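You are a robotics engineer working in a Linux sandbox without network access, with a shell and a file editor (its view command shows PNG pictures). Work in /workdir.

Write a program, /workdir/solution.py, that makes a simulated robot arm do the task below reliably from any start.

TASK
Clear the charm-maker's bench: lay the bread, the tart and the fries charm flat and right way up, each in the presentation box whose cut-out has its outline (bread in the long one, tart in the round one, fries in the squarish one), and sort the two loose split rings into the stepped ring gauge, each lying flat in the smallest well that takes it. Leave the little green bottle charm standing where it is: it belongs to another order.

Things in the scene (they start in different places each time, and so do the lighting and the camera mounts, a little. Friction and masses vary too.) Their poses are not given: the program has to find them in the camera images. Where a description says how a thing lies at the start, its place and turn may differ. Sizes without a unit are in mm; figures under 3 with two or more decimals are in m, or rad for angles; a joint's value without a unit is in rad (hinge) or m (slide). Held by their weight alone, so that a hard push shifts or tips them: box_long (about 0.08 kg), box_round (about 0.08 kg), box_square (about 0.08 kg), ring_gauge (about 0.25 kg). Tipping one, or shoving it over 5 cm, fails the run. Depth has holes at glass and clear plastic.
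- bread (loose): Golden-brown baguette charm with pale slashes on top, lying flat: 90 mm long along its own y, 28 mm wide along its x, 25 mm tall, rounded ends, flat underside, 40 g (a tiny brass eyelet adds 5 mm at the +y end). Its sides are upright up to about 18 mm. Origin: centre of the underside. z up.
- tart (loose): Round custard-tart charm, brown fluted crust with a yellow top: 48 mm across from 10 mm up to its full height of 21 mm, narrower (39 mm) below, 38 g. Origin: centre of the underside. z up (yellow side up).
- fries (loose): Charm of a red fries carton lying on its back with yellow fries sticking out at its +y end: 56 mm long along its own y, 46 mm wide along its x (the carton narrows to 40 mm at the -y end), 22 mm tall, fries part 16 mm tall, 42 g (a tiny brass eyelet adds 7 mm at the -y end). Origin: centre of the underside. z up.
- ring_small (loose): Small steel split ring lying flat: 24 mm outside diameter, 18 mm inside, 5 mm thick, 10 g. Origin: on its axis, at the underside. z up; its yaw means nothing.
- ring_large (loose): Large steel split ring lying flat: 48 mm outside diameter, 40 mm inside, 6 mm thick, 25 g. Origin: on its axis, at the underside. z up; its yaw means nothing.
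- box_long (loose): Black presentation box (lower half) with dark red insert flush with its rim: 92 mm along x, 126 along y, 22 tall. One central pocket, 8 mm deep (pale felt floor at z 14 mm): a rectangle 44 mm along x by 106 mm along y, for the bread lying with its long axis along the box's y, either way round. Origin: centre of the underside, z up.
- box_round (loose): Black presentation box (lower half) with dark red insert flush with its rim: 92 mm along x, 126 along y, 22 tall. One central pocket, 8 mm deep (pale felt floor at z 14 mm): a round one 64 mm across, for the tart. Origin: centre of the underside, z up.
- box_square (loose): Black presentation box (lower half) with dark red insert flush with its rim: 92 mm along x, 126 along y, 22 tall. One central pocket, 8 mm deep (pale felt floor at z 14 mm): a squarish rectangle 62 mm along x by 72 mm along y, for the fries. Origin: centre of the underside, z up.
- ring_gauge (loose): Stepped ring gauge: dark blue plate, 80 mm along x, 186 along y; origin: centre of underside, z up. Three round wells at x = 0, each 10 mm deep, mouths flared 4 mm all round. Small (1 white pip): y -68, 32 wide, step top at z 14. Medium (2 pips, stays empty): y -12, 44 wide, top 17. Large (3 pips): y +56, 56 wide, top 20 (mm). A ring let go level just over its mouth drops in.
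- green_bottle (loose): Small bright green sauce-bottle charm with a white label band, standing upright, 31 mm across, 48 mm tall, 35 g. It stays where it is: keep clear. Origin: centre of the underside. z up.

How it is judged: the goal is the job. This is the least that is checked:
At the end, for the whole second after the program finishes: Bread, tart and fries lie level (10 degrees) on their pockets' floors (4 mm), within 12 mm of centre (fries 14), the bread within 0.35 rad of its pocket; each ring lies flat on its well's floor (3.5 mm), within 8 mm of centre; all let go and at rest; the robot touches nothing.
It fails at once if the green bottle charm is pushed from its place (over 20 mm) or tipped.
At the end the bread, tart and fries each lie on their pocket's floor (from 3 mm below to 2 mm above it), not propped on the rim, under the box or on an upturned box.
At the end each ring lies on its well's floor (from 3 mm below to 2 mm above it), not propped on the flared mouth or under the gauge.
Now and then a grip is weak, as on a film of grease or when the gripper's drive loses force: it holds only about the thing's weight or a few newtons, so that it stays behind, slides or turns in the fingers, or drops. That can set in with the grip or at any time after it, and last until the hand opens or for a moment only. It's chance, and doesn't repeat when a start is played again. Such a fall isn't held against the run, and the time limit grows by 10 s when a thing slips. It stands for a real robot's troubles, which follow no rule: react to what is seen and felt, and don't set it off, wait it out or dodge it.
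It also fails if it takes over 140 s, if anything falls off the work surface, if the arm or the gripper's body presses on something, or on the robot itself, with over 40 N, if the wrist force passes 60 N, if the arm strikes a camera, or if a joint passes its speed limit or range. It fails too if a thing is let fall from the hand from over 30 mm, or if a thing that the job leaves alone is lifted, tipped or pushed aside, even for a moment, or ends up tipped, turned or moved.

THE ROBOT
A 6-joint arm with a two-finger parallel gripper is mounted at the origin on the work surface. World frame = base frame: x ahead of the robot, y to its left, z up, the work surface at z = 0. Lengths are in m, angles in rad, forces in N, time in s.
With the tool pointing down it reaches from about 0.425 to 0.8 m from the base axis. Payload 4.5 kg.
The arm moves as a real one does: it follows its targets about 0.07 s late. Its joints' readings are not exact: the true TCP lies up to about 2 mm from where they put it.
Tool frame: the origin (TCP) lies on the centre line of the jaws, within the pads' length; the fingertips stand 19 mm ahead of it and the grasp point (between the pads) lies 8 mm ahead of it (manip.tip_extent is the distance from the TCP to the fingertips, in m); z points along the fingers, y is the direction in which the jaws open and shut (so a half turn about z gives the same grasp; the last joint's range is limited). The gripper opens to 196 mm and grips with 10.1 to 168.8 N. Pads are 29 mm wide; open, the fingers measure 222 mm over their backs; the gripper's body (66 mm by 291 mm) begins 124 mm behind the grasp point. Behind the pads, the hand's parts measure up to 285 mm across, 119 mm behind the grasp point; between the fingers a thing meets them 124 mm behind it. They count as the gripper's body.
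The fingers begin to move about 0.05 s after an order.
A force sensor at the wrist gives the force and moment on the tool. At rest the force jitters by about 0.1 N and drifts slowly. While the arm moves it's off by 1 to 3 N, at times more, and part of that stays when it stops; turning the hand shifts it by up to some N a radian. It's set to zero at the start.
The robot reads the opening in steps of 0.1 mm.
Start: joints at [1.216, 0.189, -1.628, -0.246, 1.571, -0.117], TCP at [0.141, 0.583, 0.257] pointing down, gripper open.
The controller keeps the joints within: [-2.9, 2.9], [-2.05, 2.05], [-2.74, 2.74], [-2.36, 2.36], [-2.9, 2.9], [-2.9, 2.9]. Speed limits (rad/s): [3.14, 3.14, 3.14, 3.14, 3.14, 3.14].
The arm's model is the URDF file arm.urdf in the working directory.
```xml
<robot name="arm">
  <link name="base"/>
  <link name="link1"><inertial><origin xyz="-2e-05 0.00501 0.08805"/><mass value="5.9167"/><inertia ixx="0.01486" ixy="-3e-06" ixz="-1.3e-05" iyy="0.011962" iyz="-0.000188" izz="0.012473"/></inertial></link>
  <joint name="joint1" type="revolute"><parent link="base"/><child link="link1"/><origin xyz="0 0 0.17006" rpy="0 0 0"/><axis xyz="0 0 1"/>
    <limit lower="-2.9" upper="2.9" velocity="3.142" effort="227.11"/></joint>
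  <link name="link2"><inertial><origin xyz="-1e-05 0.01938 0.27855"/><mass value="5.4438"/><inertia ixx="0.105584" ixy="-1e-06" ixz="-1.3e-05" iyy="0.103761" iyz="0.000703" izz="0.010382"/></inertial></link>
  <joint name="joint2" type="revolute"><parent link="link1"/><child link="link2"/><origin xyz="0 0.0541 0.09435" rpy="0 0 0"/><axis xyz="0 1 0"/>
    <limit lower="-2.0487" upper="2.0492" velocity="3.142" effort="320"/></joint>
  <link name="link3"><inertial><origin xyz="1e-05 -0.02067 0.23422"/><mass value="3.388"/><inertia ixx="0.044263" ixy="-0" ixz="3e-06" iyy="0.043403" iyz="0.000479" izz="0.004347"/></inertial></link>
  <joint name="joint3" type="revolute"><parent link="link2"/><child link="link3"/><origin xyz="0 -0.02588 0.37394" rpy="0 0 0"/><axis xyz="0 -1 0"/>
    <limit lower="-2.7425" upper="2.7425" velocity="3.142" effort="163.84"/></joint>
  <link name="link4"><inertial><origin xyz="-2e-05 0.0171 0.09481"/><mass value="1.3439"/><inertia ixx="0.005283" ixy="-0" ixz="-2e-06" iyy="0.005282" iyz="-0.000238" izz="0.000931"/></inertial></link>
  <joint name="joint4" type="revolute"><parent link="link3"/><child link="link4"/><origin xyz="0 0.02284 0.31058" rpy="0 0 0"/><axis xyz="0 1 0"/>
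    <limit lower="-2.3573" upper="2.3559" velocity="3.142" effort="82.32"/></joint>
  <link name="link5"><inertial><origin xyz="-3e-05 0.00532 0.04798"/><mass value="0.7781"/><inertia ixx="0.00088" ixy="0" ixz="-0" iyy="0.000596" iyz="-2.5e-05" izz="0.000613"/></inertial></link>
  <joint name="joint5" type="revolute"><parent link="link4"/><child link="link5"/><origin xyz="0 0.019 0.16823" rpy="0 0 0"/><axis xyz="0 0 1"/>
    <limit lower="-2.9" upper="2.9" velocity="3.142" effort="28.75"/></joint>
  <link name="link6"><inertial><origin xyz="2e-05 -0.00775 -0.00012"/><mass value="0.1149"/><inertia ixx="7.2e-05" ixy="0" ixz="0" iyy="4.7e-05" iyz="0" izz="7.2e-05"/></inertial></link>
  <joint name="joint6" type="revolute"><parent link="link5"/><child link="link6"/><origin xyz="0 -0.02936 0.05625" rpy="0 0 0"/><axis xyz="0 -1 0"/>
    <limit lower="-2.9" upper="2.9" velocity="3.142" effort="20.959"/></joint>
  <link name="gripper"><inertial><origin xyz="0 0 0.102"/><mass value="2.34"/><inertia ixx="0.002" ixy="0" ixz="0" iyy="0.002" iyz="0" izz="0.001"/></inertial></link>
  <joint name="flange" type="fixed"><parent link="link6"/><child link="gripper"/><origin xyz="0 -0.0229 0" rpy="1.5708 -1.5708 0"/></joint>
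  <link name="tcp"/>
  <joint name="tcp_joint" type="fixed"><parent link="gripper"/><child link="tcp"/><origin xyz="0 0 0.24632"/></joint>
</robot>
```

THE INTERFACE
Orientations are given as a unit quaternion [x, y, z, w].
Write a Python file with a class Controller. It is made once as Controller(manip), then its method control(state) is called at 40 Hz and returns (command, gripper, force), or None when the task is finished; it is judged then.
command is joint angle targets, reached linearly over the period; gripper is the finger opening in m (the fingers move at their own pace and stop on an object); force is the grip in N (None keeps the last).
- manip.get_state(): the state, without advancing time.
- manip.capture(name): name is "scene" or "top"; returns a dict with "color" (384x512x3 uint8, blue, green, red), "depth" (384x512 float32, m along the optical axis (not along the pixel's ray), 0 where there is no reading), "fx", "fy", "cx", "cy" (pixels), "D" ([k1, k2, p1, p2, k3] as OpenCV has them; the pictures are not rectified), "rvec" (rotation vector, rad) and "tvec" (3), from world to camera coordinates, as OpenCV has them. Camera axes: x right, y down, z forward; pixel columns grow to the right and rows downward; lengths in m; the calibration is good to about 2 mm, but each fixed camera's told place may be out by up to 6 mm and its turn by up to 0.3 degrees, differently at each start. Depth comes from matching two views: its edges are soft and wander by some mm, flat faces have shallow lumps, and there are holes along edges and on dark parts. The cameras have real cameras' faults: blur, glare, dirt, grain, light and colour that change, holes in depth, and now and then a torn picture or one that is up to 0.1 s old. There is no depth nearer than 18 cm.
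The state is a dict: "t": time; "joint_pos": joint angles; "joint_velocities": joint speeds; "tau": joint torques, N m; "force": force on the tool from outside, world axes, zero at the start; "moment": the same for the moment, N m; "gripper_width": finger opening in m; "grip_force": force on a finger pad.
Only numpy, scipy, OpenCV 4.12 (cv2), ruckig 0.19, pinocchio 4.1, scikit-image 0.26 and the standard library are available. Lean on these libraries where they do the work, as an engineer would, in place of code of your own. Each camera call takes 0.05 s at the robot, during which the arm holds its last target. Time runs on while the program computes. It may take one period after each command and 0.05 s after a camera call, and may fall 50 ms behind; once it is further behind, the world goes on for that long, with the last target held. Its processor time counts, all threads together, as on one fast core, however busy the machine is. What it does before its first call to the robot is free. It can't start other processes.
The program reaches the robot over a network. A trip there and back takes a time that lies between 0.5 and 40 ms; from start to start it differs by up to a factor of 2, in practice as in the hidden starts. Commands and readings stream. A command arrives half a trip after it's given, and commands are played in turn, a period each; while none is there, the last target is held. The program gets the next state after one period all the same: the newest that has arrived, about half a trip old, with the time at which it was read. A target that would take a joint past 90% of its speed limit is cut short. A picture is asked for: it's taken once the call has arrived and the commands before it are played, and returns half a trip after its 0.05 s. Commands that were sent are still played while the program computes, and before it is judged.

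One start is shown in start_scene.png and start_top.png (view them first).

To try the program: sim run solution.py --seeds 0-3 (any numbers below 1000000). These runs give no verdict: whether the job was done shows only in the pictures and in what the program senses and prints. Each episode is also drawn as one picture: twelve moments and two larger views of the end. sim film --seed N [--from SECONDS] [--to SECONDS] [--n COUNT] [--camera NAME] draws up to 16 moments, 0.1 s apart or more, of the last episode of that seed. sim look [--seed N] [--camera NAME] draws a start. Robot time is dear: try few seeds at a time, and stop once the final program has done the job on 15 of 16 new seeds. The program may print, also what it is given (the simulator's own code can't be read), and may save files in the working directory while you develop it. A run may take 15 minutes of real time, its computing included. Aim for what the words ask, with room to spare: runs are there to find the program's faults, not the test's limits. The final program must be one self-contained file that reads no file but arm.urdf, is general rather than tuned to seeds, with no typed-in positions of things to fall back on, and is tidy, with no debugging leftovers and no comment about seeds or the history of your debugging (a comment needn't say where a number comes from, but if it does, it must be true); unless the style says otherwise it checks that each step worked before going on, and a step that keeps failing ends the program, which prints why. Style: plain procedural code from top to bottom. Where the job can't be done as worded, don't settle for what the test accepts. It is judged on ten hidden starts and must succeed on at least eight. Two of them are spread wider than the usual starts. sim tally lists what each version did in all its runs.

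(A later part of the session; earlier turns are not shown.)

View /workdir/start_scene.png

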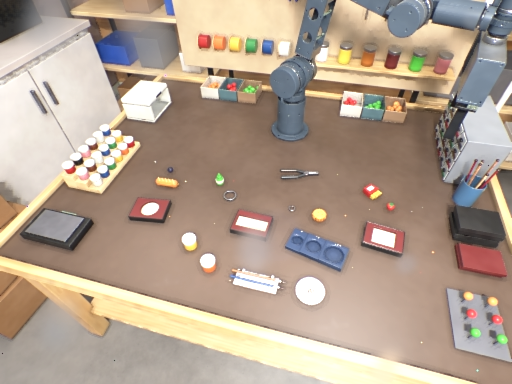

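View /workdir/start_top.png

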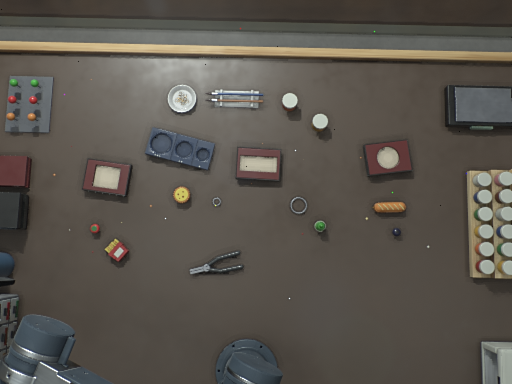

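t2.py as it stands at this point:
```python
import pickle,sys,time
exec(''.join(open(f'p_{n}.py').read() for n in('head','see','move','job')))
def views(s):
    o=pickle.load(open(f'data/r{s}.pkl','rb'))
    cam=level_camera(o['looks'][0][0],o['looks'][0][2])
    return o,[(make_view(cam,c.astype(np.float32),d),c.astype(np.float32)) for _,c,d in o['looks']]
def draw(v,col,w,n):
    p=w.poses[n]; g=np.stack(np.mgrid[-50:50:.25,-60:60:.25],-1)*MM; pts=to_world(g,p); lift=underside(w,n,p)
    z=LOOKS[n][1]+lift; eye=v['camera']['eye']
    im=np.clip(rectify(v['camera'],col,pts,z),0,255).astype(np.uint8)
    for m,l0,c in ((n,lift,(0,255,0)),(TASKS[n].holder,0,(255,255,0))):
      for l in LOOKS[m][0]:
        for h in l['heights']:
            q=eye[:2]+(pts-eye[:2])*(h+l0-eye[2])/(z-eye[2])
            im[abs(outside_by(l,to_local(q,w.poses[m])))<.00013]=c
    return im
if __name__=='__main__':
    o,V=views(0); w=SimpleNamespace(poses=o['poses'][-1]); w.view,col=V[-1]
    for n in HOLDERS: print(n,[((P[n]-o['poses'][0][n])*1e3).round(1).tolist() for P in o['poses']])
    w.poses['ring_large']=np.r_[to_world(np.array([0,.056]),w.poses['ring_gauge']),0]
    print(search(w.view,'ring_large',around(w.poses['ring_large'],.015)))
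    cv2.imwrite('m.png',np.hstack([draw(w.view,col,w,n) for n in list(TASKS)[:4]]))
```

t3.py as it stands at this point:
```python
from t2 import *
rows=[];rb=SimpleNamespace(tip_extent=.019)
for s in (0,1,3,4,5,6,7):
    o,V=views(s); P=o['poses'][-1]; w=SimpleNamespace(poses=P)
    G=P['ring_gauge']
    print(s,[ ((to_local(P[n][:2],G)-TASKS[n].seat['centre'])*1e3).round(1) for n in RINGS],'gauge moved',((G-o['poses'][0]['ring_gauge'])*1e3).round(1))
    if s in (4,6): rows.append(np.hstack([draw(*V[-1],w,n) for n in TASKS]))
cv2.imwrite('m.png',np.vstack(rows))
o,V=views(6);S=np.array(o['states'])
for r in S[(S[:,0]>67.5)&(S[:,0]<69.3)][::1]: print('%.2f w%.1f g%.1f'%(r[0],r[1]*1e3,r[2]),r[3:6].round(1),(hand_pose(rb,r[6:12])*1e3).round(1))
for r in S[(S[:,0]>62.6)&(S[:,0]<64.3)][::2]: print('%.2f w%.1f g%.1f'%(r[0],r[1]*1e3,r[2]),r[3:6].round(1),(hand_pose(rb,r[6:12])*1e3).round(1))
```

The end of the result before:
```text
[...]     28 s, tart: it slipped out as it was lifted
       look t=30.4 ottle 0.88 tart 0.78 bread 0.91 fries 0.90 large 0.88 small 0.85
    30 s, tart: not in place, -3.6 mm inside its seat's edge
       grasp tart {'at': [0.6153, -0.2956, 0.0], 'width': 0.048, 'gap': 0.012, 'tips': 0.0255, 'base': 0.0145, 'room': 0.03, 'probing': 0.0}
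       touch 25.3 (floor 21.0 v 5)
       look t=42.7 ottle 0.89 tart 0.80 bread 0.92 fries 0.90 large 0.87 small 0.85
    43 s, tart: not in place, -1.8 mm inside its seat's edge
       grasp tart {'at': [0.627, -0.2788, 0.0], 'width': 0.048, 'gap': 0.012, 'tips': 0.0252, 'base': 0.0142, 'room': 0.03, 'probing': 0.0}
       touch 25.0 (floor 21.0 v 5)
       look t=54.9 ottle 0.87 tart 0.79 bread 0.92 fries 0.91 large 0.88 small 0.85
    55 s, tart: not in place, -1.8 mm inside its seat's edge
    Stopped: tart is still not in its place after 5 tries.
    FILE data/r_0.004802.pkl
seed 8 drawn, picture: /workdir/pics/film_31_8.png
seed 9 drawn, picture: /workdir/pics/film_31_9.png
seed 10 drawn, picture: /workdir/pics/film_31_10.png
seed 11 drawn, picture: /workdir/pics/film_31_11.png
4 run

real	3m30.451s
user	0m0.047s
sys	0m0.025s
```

```bash
cd /workdir; cat > t3.py <<'E'
from t2 import *
rows=[]
def row(s,items):
    o,V=views(s); return np.hstack([draw(*V[i],SimpleNamespace(poses=o['poses'][i]),n) for i,n in items])
rows=[row(9,[(1,'tart'),(2,'tart'),(5,'fries'),(6,'fries')]),row(10,[(1,'tart'),(3,'fries'),(4,'fries'),(7,'ring_small')]),row(11,[(1,'tart'),(2,'tart'),(3,'tart'),(4,'tart')]),row(8,[(3,'bread'),(4,'bread'),(5,'fries'),(6,'fries')])]
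cv2.imwrite('m.png',np.vstack(rows))
E
python3 t3.py; grep -A60 'seed 11: ran' out.txt | grep -e offset -e jaws;  grep -A40 'seed 9: ran' out.txt | grep -e offset -e jaws
```

View /workdir/m.png

```text
       jaws 47.5 f 15.0
       jaws 47.5 f 15.0
       jaws 47.4 f 15.0
       offset [ 5.4  8.6  0.8 -0.8] resid [-0.4, -0.1]
       jaws 47.5 f 15.0
       jaws 47.5 f 15.0
       jaws 47.4 f 15.0
       offset [ 4.3  8.6  0.8 -1. ] resid [1.2, 9.7]
       jaws 47.5 f 15.0
       jaws 47.4 f 15.0
       offset [ 4.   8.5  0.8 -1. ] resid [0.6, 9.7]
       jaws 47.5 f 15.0
       jaws 47.5 f 15.0
       jaws 46.8 f 15.0
       offset [-3.5 -2.7 -0.3  0. ] resid [0.1, 0.1]
       jaws 27.9 f 15.0
       jaws 27.9 f 15.0
       offset [-3.3 -2.7 -0.  -0.3] resid [-0.2]
       jaws 45.9 f 15.0
       jaws 56.0 f 15.0
       offset [-3.3 -2.6 -0.2  0.1] resid [-0.1]
```

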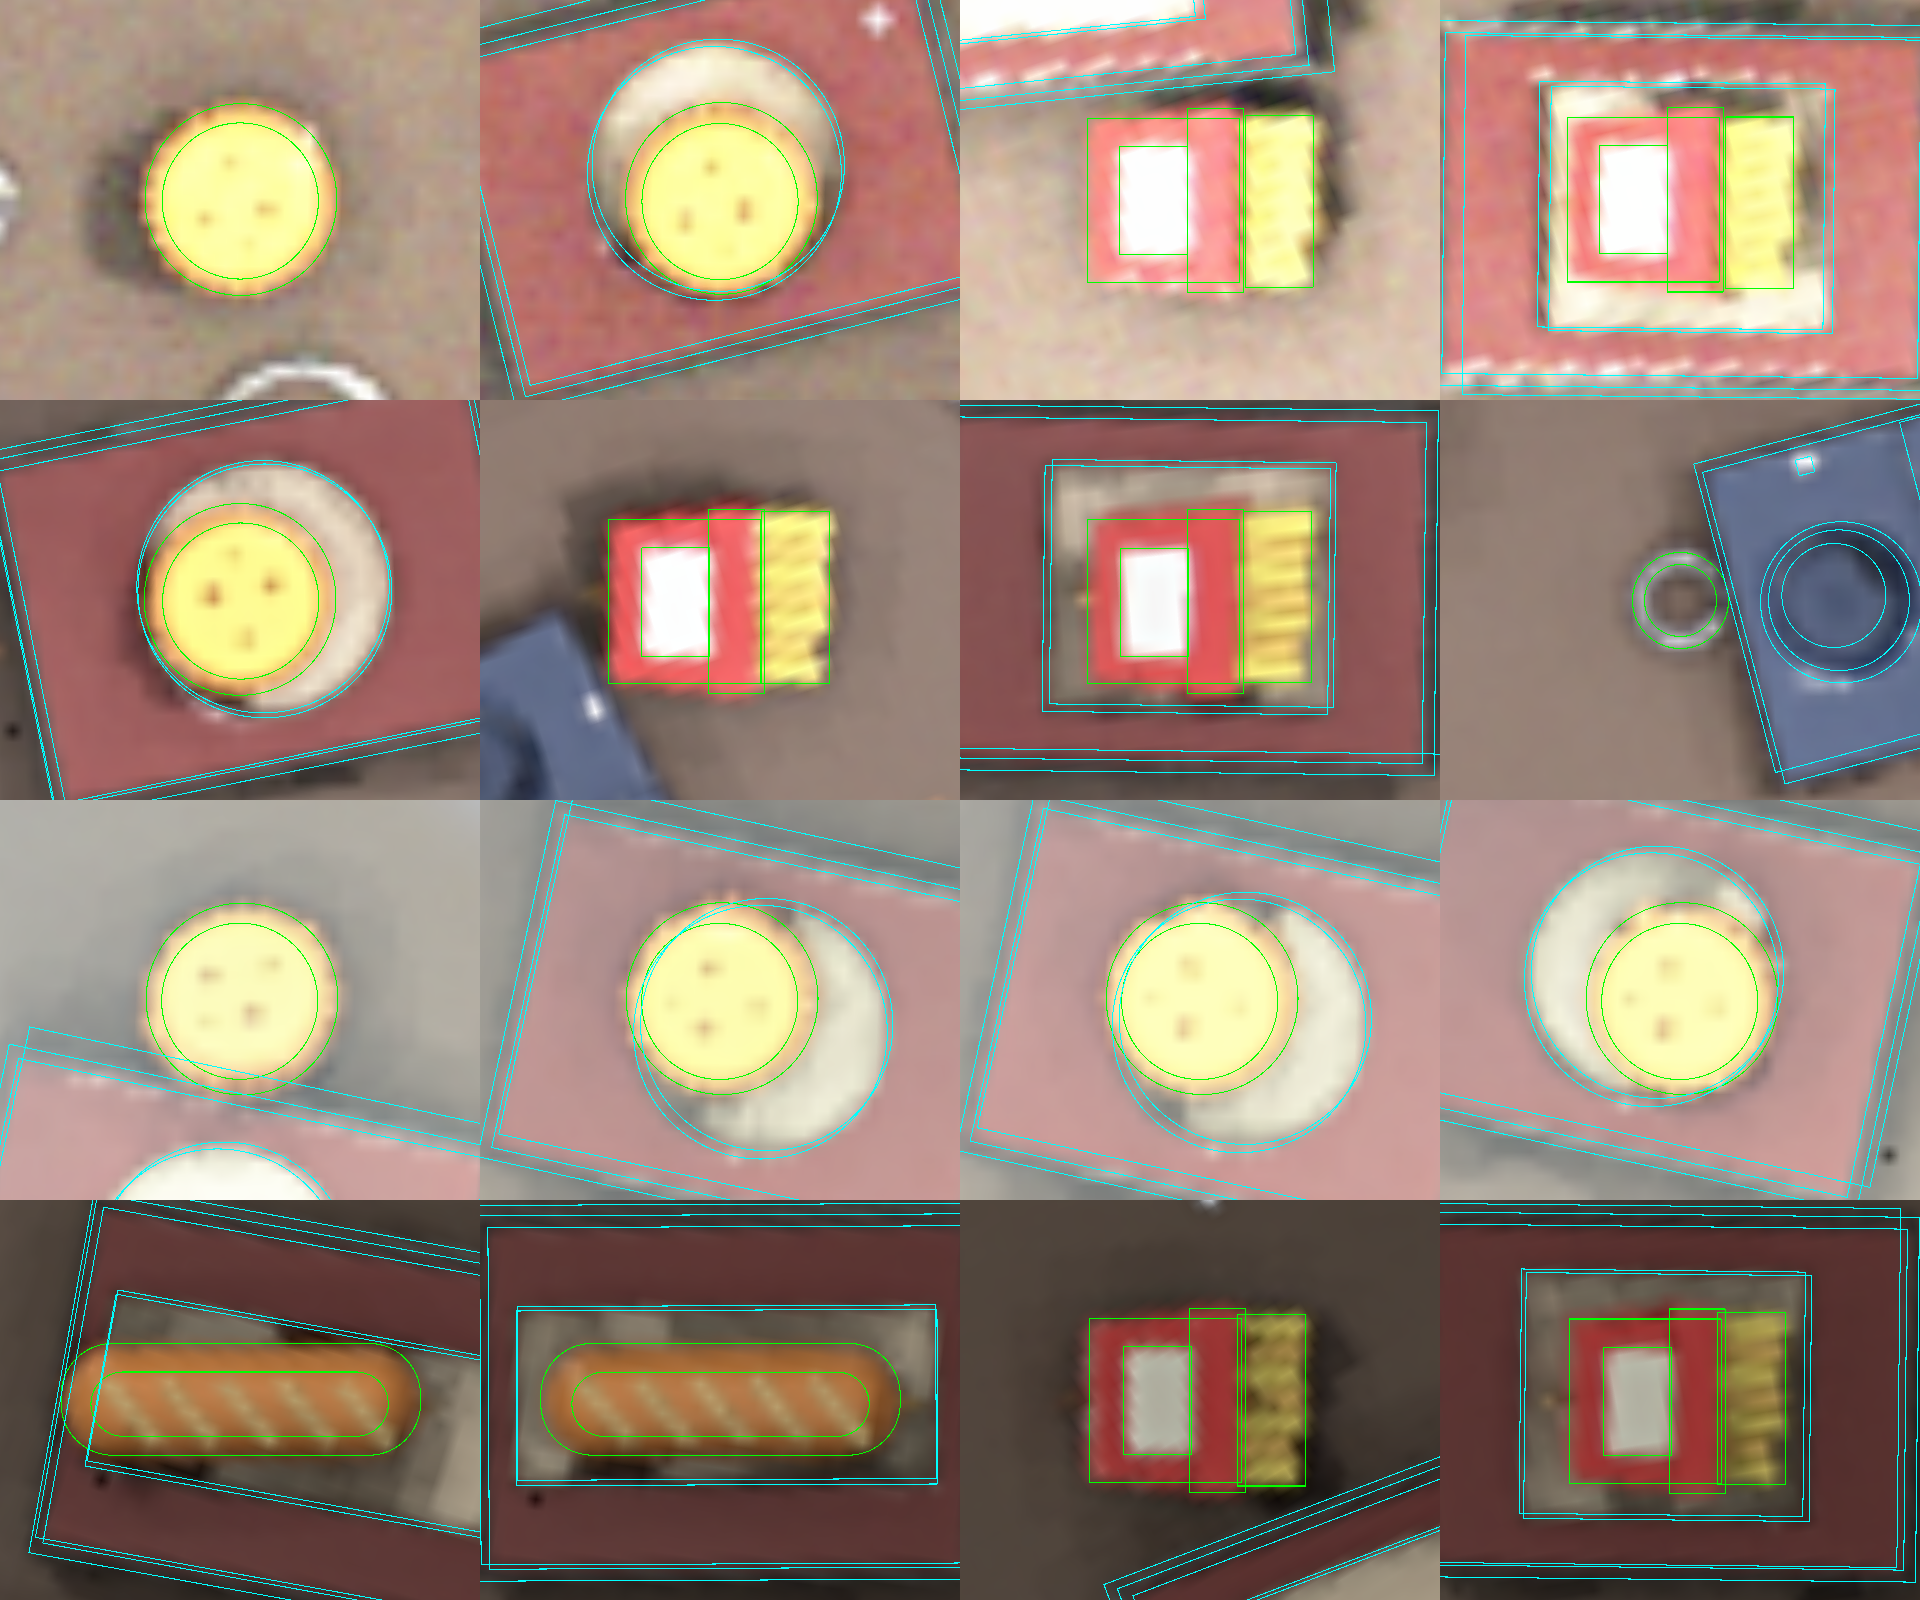

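```bash
cd /workdir; cat > st.py <<'E'
from t2 import *
rb=SimpleNamespace(tip_extent=.019)
o=pickle.load(open(f'data/r{sys.argv[1]}.pkl','rb'));S=np.array(o['states'])
for r in S[(S[:,0]>float(sys.argv[2]))&(S[:,0]<float(sys.argv[3]))][::int(sys.argv[4])]: print('%.2f w%.1f g%.1f'%(r[0],r[1]*1e3,r[2]),r[3:6].round(1),(hand_pose(rb,r[6:12])*1e3).round(1))
E
python3 st.py 11 17.5 22 4; echo; python3 st.py 9 19.2 21 2; echo; python3 st.py 10 46.2 48 2; python3 -c "
import pickle;o=pickle.load(open('data/r11.pkl','rb'))
for p in o['poses']: print(p['tart'],p['box_round'])"; sim film --seed 11 --from 17 --to 22 --n 16 --camera scene
```

```text
17.52 w47.5 g15.0 [-0.6  0.5 -0.5] [  619.5  -286.7    27.9 -1832.6]
17.62 w47.5 g15.0 [-0.3  0.5 -0.4] [  619.6  -286.8    27.7 -1832.6]
17.73 w47.5 g15.0 [-0.3  0.3 -0.5] [  619.6  -286.8    27.1 -1832.6]
17.82 w47.5 g15.0 [-0.4  0.7 -0.3] [  619.6  -286.7    26.5 -1832.6]
17.93 w47.5 g15.0 [-0.8  0.9  0.2] [  619.5  -286.7    26.  -1832.6]
18.02 w47.5 g15.0 [-0.4  0.5 -0.3] [  619.5  -286.7    25.5 -1832.6]
18.12 w47.5 g15.0 [-0.7  0.8  0.1] [  619.6  -286.7    25.  -1832.6]
18.23 w47.5 g15.0 [-0.5  0.8  1.3] [  619.8  -286.8    24.8 -1832.6]
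18.32 w47.5 g15.0 [-0.7  1.1  3.7] [  620.   -286.9    24.5 -1832.6]
18.43 w47.5 g15.0 [-0.4 -0.5  2.8] [  619.7  -286.7    24.6 -1832.6]
18.52 w47.5 g15.0 [-0.1  0.1  1.8] [  619.2  -286.4    24.7 -1832.6]
18.62 w47.5 g15.0 [-0.1  0.4  1.7] [  618.9  -286.3    24.9 -1832.6]
18.73 w47.5 g15.0 [-0.3  0.7  0.8] [  619.   -286.3    24.9 -1832.6]
18.82 w54.5 g0.0 [-0.4  1.   0.3] [  619.   -286.3    25.  -1832.6]
18.93 w58.9 g0.0 [-0.6  1.   0.2] [  619.1  -286.4    25.1 -1832.6]
19.02 w59.5 g0.0 [-0.9  1.1  0.1] [  619.3  -286.5    25.2 -1832.6]
19.12 w63.2 g0.0 [-0.9  0.7  0.3] [  619.4  -286.5    25.3 -1832.6]
19.23 w72.1 g0.0 [-0.6  0.9  0.1] [  619.5  -286.6    25.4 -1832.6]
19.32 w73.3 g0.0 [-0.6  0.9  0.2] [  619.5  -286.6    25.4 -1832.6]
19.43 w73.5 g0.0 [-0.5  1.1  0.1] [  619.5  -286.6    25.4 -1832.6]
19.52 w73.5 g0.0 [-0.8  0.8  0.4] [  619.5  -286.6    25.5 -1837.6]
19.62 w73.5 g0.0 [-0.7  0.3  0.1] [  619.5  -286.6    25.5 -1873.6]
19.73 w73.6 g0.0 [-0.4  0.2 -0.1] [  619.6  -286.6    25.5 -1958.1]
19.82 w73.6 g0.0 [-0.1 -0.8 -1. ] [  619.6  -286.7    25.5 -2093.9]
19.93 w73.6 g0.0 [-0.7 -0.8  0.8] [  619.6  -286.7    25.5 -2274.3]
20.02 w73.6 g0.0 [-1.3  1.5 -0.6] [  619.7  -286.7    25.6 -2472.2]
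20.12 w73.6 g0.1 [0.9 1.8 0.1] [  619.7  -286.7    25.8 -2672. ]
20.23 w73.6 g0.0 [1.  2.1 2. ] [  619.8  -286.8    26.  -2871.9]
20.32 w73.6 g0.0 [-0.4  1.2  1.4] [  619.8  -286.8    26.1 -3064.6]
20.43 w73.6 g0.0 [ 0.7  0.4 -0.1] [ 619.8 -286.8   26.2 3061. ]
20.52 w73.6 g0.0 [ 0.1  1.4 -0.1] [ 619.8 -286.8   26.3 2953. ]
20.62 w73.6 g0.0 [0.2 0.2 0. ] [ 619.8 -286.8   26.3 2896.1]
20.73 w73.6 g0.0 [-0.2  1.7 -0.1] [ 619.8 -286.8   26.3 2881.4]
20.82 w73.6 g0.0 [-0.3  1.4  0.2] [ 619.7 -286.7   26.4 2880. ]
20.93 w61.4 g0.0 [-0.1  1.4  0.3] [ 619.7 -286.7   26.5 2879.8]
21.02 w47.4 g15.0 [ 0.1  1.7 -0. ] [ 619.6 -286.7   26.5 2879.8]
21.12 w47.4 g15.0 [0.1 1.9 0.1] [ 619.6 -286.7   26.5 2879.8]
21.23 w56.5 g0.0 [-0.1  1.4  0.3] [ 619.6 -286.7   26.5 2879.8]
21.32 w59.2 g0.0 [-0.   1.5  0.2] [ 619.6 -286.7   26.5 2879.8]
21.43 w59.5 g0.0 [0.  1.7 0.4] [ 619.6 -286.7   26.5 2879.8]
21.52 w59.6 g0.0 [-0.1  1.6 -0.5] [ 619.4 -286.6   26.8 2879.8]
21.62 w59.6 g0.0 [-0.3  1.5 -2.8] [ 618.8 -286.3   31.8 2879.8]
21.73 w59.6 g0.0 [-1.1  1.5 -0.7] [ 619.  -286.4   46.9 2879.8]
21.82 w59.6 g0.0 [-2.   0.7  2.1] [ 619.8 -286.9   65.9 2879.8]
21.93 w59.6 g0.0 [0.8 2.8 4. ] [ 620.5 -287.3   78.6 2879.8]

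19.23 w47.2 g15.1 [-2.8 -0.4 -0.4] [  651.   -172.     43.7 -3141.6]
19.27 w47.1 g15.0 [-2.3  0.2 -0.1] [  651.2  -172.     42.9 -3141.6]
19.32 w47.1 g15.0 [-2.   0.6 -0.2] [  651.2  -172.     41.8 -3141.5]
19.38 w47.1 g15.0 [-2.3  0.1 -0.6] [  651.1  -171.9    40.7 -3141.5]
19.43 w47.1 g15.0 [-2.4  0.5 -0.7] [  651.1  -171.9    39.6 -3141.5]
19.48 w47.1 g15.0 [-1.9  0.1 -0.2] [  651.   -171.8    38.5 -3141.5]
19.52 w47.1 g15.0 [-2.1  0.2 -0.6] [  651.   -171.8    37.5 -3141.5]
19.57 w47.1 g15.0 [-2.6 -0.4 -0.6] [  651.   -171.8    36.5 -3141.5]
19.62 w47.1 g15.0 [-3.4  0.2 -0.4] [  651.   -171.8    35.5 -3141.5]
19.68 w47.1 g15.0 [-2.3  0.5 -0.5] [  650.9  -171.8    34.4 -3141.6]
19.73 w47.1 g15.0 [-2.4  0.4 -0.3] [ 650.9 -171.8   33.4 3141.5]
19.77 w47.1 g15.0 [-2.2  0.5 -0.1] [ 650.9 -171.8   32.4 3141.5]
19.82 w47.1 g15.0 [-2.   0.5 -0.3] [ 650.9 -171.8   31.4 3141.5]
19.88 w47.1 g15.0 [-2.4  0.2 -0.6] [ 650.9 -171.8   30.4 3141.5]
19.93 w47.1 g15.0 [-3.7  0.3  8.7] [ 651.6 -172.    30.3 3141.5]
19.98 w47.1 g15.0 [-2.7  0.2  1.6] [ 651.5 -172.    30.3 3141.5]
20.02 w47.1 g15.0 [-1.9  0.2  0.7] [ 650.9 -171.7   30.3 3141.5]
20.07 w47.1 g15.0 [-2.1  0.3  0.4] [ 650.5 -171.6   30.4 3141.5]
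20.12 w47.1 g15.0 [-2.4  0.4 -0.8] [ 650.3 -171.5   30.4 3141.5]
20.18 w47.1 g15.0 [-2.2  0.5 -1.1] [ 650.1 -171.4   30.5 3141.5]
20.23 w47.1 g15.0 [-2.6  0.2 -1. ] [ 650.2 -171.5   30.8 3141.5]
20.27 w47.1 g15.0 [-2.9  0.5 -1.8] [ 650.3 -171.5   31.  3141.5]
20.32 w47.1 g15.0 [-2.4  0.6 -1. ] [ 650.5 -171.6   31.1 3141.5]
20.38 w47.1 g15.0 [-2.7  0.6 -1. ] [ 650.6 -171.6   31.2 3141.5]
20.43 w50.8 g0.0 [-2.5  0.5 -0.3] [ 650.7 -171.6   31.3 3141.5]
20.48 w56.3 g0.0 [-2.4  0.1 -0.7] [ 650.7 -171.7   31.3 3141.5]
20.52 w58.4 g0.0 [-2.7  0.  -0.4] [ 650.8 -171.7   31.3 3141.5]
20.57 w59.2 g0.0 [-2.8  0.1 -0.4] [ 650.8 -171.7   31.3 3141.5]
20.62 w59.5 g0.0 [-2.4  0.3 -0.6] [ 650.8 -171.7   31.4 3141.5]
20.68 w59.5 g0.0 [-2.4  0.2 -0.3] [ 650.8 -171.7   31.4 3141.5]
20.73 w60.3 g0.0 [-2.8  0.5 -0.5] [ 650.8 -171.7   31.4 3141.5]
20.77 w66.9 g0.0 [-2.5  0.2 -0.5] [ 650.9 -171.7   31.4 3141.5]
20.82 w71.2 g0.0 [-2.6  0.1 -0.5] [ 650.9 -171.7   31.5 3141.5]
20.88 w72.7 g0.0 [-2.7  0.3 -0.2] [ 650.9 -171.7   31.5 3141.5]
20.93 w73.3 g0.0 [-2.6  0.2 -0.1] [ 651.  -171.8   31.5 3141.5]
20.98 w73.5 g0.0 [-2.3  0.  -0.1] [ 651.  -171.8   31.5 3141.5]

46.22 w45.7 g15.0 [ 1.8 -0.2 -0.5] [ 596.9 -305.5   45.1 3042.3]
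46.27 w45.7 g15.0 [ 1.5 -0.5 -0.3] [ 596.9 -305.5   45.  3042.2]
46.32 w45.7 g15.0 [ 1.7 -0.7 -0.3] [ 596.9 -305.5   45.1 3042.1]
46.37 w45.7 g15.0 [ 1.7 -0.4 -0.2] [ 596.9 -305.4   45.  3042.1]
46.42 w45.7 g15.0 [ 1.6 -0.5 -0.1] [ 596.9 -305.5   45.  3042.1]
46.47 w45.7 g15.0 [ 1.9 -0.4 -0.3] [ 596.9 -305.4   45.1 3042.1]
46.52 w45.7 g15.0 [ 1.7 -0.2  0.5] [ 596.9 -305.4   44.9 3042.1]
46.57 w45.7 g15.0 [ 1.1 -0.3 -0.5] [ 596.9 -305.3   44.4 3042.1]
46.62 w45.7 g15.0 [ 2.  -0.3 -0.1] [ 597.2 -305.5   43.7 3042. ]
46.67 w45.7 g15.0 [ 1.9 -0.3 -0.3] [ 597.4 -305.6   42.9 3042. ]
46.72 w45.7 g15.0 [ 2.3 -0.8 -0.3] [ 597.4 -305.6   41.8 3042. ]
46.77 w45.7 g15.0 [ 2.2 -0.4 -0.3] [ 597.3 -305.5   40.7 3042. ]
46.82 w45.7 g15.0 [ 2.2 -0.9 -0.2] [ 597.2 -305.4   39.6 3042. ]
46.87 w45.7 g15.0 [ 1.2 -0.8 -0.1] [ 597.2 -305.4   38.5 3042. ]
46.92 w45.7 g15.0 [ 1.5 -0.4 -0.1] [ 597.1 -305.4   37.5 3042. ]
46.97 w45.7 g15.0 [ 2.3 -0.6 -0.9] [ 597.1 -305.4   36.5 3042. ]
47.02 w45.7 g15.0 [ 1.9 -0.3 -0.6] [ 597.1 -305.4   35.5 3042. ]
47.07 w45.7 g15.0 [ 2.1 -1.2 -0.7] [ 597.1 -305.4   34.4 3042. ]
47.12 w45.7 g15.0 [ 1.8 -0.1 -0.9] [ 597.1 -305.3   33.4 3042. ]
47.17 w45.7 g15.0 [1.3 0.4 1.1] [ 597.1 -305.3   32.5 3042. ]
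47.22 w45.7 g15.0 [1.1 0.9 4. ] [ 597.4 -305.4   31.8 3042.1]
47.27 w45.7 g15.0 [1.  0.5 1.1] [ 597.6 -305.5   31.4 3042.2]
47.32 w45.7 g15.0 [ 1.1 -0.4  2.5] [ 597.2 -305.2   31.7 3042.2]
47.37 w45.7 g15.0 [ 1.4 -0.3  1.9] [ 596.9 -305.    31.9 3042.2]
47.42 w45.7 g15.0 [ 1.3 -0.7  1.4] [ 596.7 -304.9   32.  3042.2]
47.47 w45.7 g15.0 [ 0.9 -0.5  0.9] [ 596.6 -304.8   32.2 3042.2]
47.52 w45.7 g15.0 [ 1.7 -0.4  1.4] [ 596.6 -304.8   32.4 3042.2]
47.57 w45.7 g15.0 [ 1.3 -0.3  0.9] [ 596.6 -304.8   32.4 3042.2]
47.62 w45.7 g15.0 [ 1.3 -0.2  0.5] [ 596.7 -304.8   32.4 3042.2]
47.67 w46.5 g0.0 [1.  0.1 0.6] [ 596.7 -304.9   32.4 3042.2]
47.72 w52.7 g0.0 [ 1.  -0.3  0.2] [ 596.8 -304.9   32.5 3042.2]
47.77 w56.0 g0.0 [ 1.2 -0.3  0.2] [ 596.8 -304.9   32.5 3042.2]
47.82 w57.2 g0.0 [ 1.3 -0.2  0.3] [ 596.8 -305.    32.5 3042.2]
47.87 w57.7 g0.0 [ 1.  -0.2  0.4] [ 596.9 -305.    32.6 3042.2]
47.92 w57.8 g0.0 [ 1.1 -0.2  0.3] [ 596.9 -305.    32.6 3042.2]
47.97 w57.8 g0.0 [ 1.3 -0.4  0.3] [ 597.  -305.    32.6 3042.2]
[ 0.52272994 -0.39179373  0.        ] [ 0.62417381 -0.28817056  2.92220771]
[ 0.55660504 -0.28285023  0.        ] [ 0.62532832 -0.28825643  2.93060747]
[ 0.61373382 -0.29593226  0.        ] [ 0.62471185 -0.28845965  2.92498935]
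[ 0.61534228 -0.29563971  0.        ] [ 0.62467885 -0.28846411  2.92490922]
[ 0.62703108 -0.27875628  0.        ] [ 0.62476712 -0.28845251  2.92505848]
[ 0.62564513 -0.27873589  0.        ] [ 0.624734   -0.2884783   2.92430369]
picture: /workdir/pics/part_0_11.png
```

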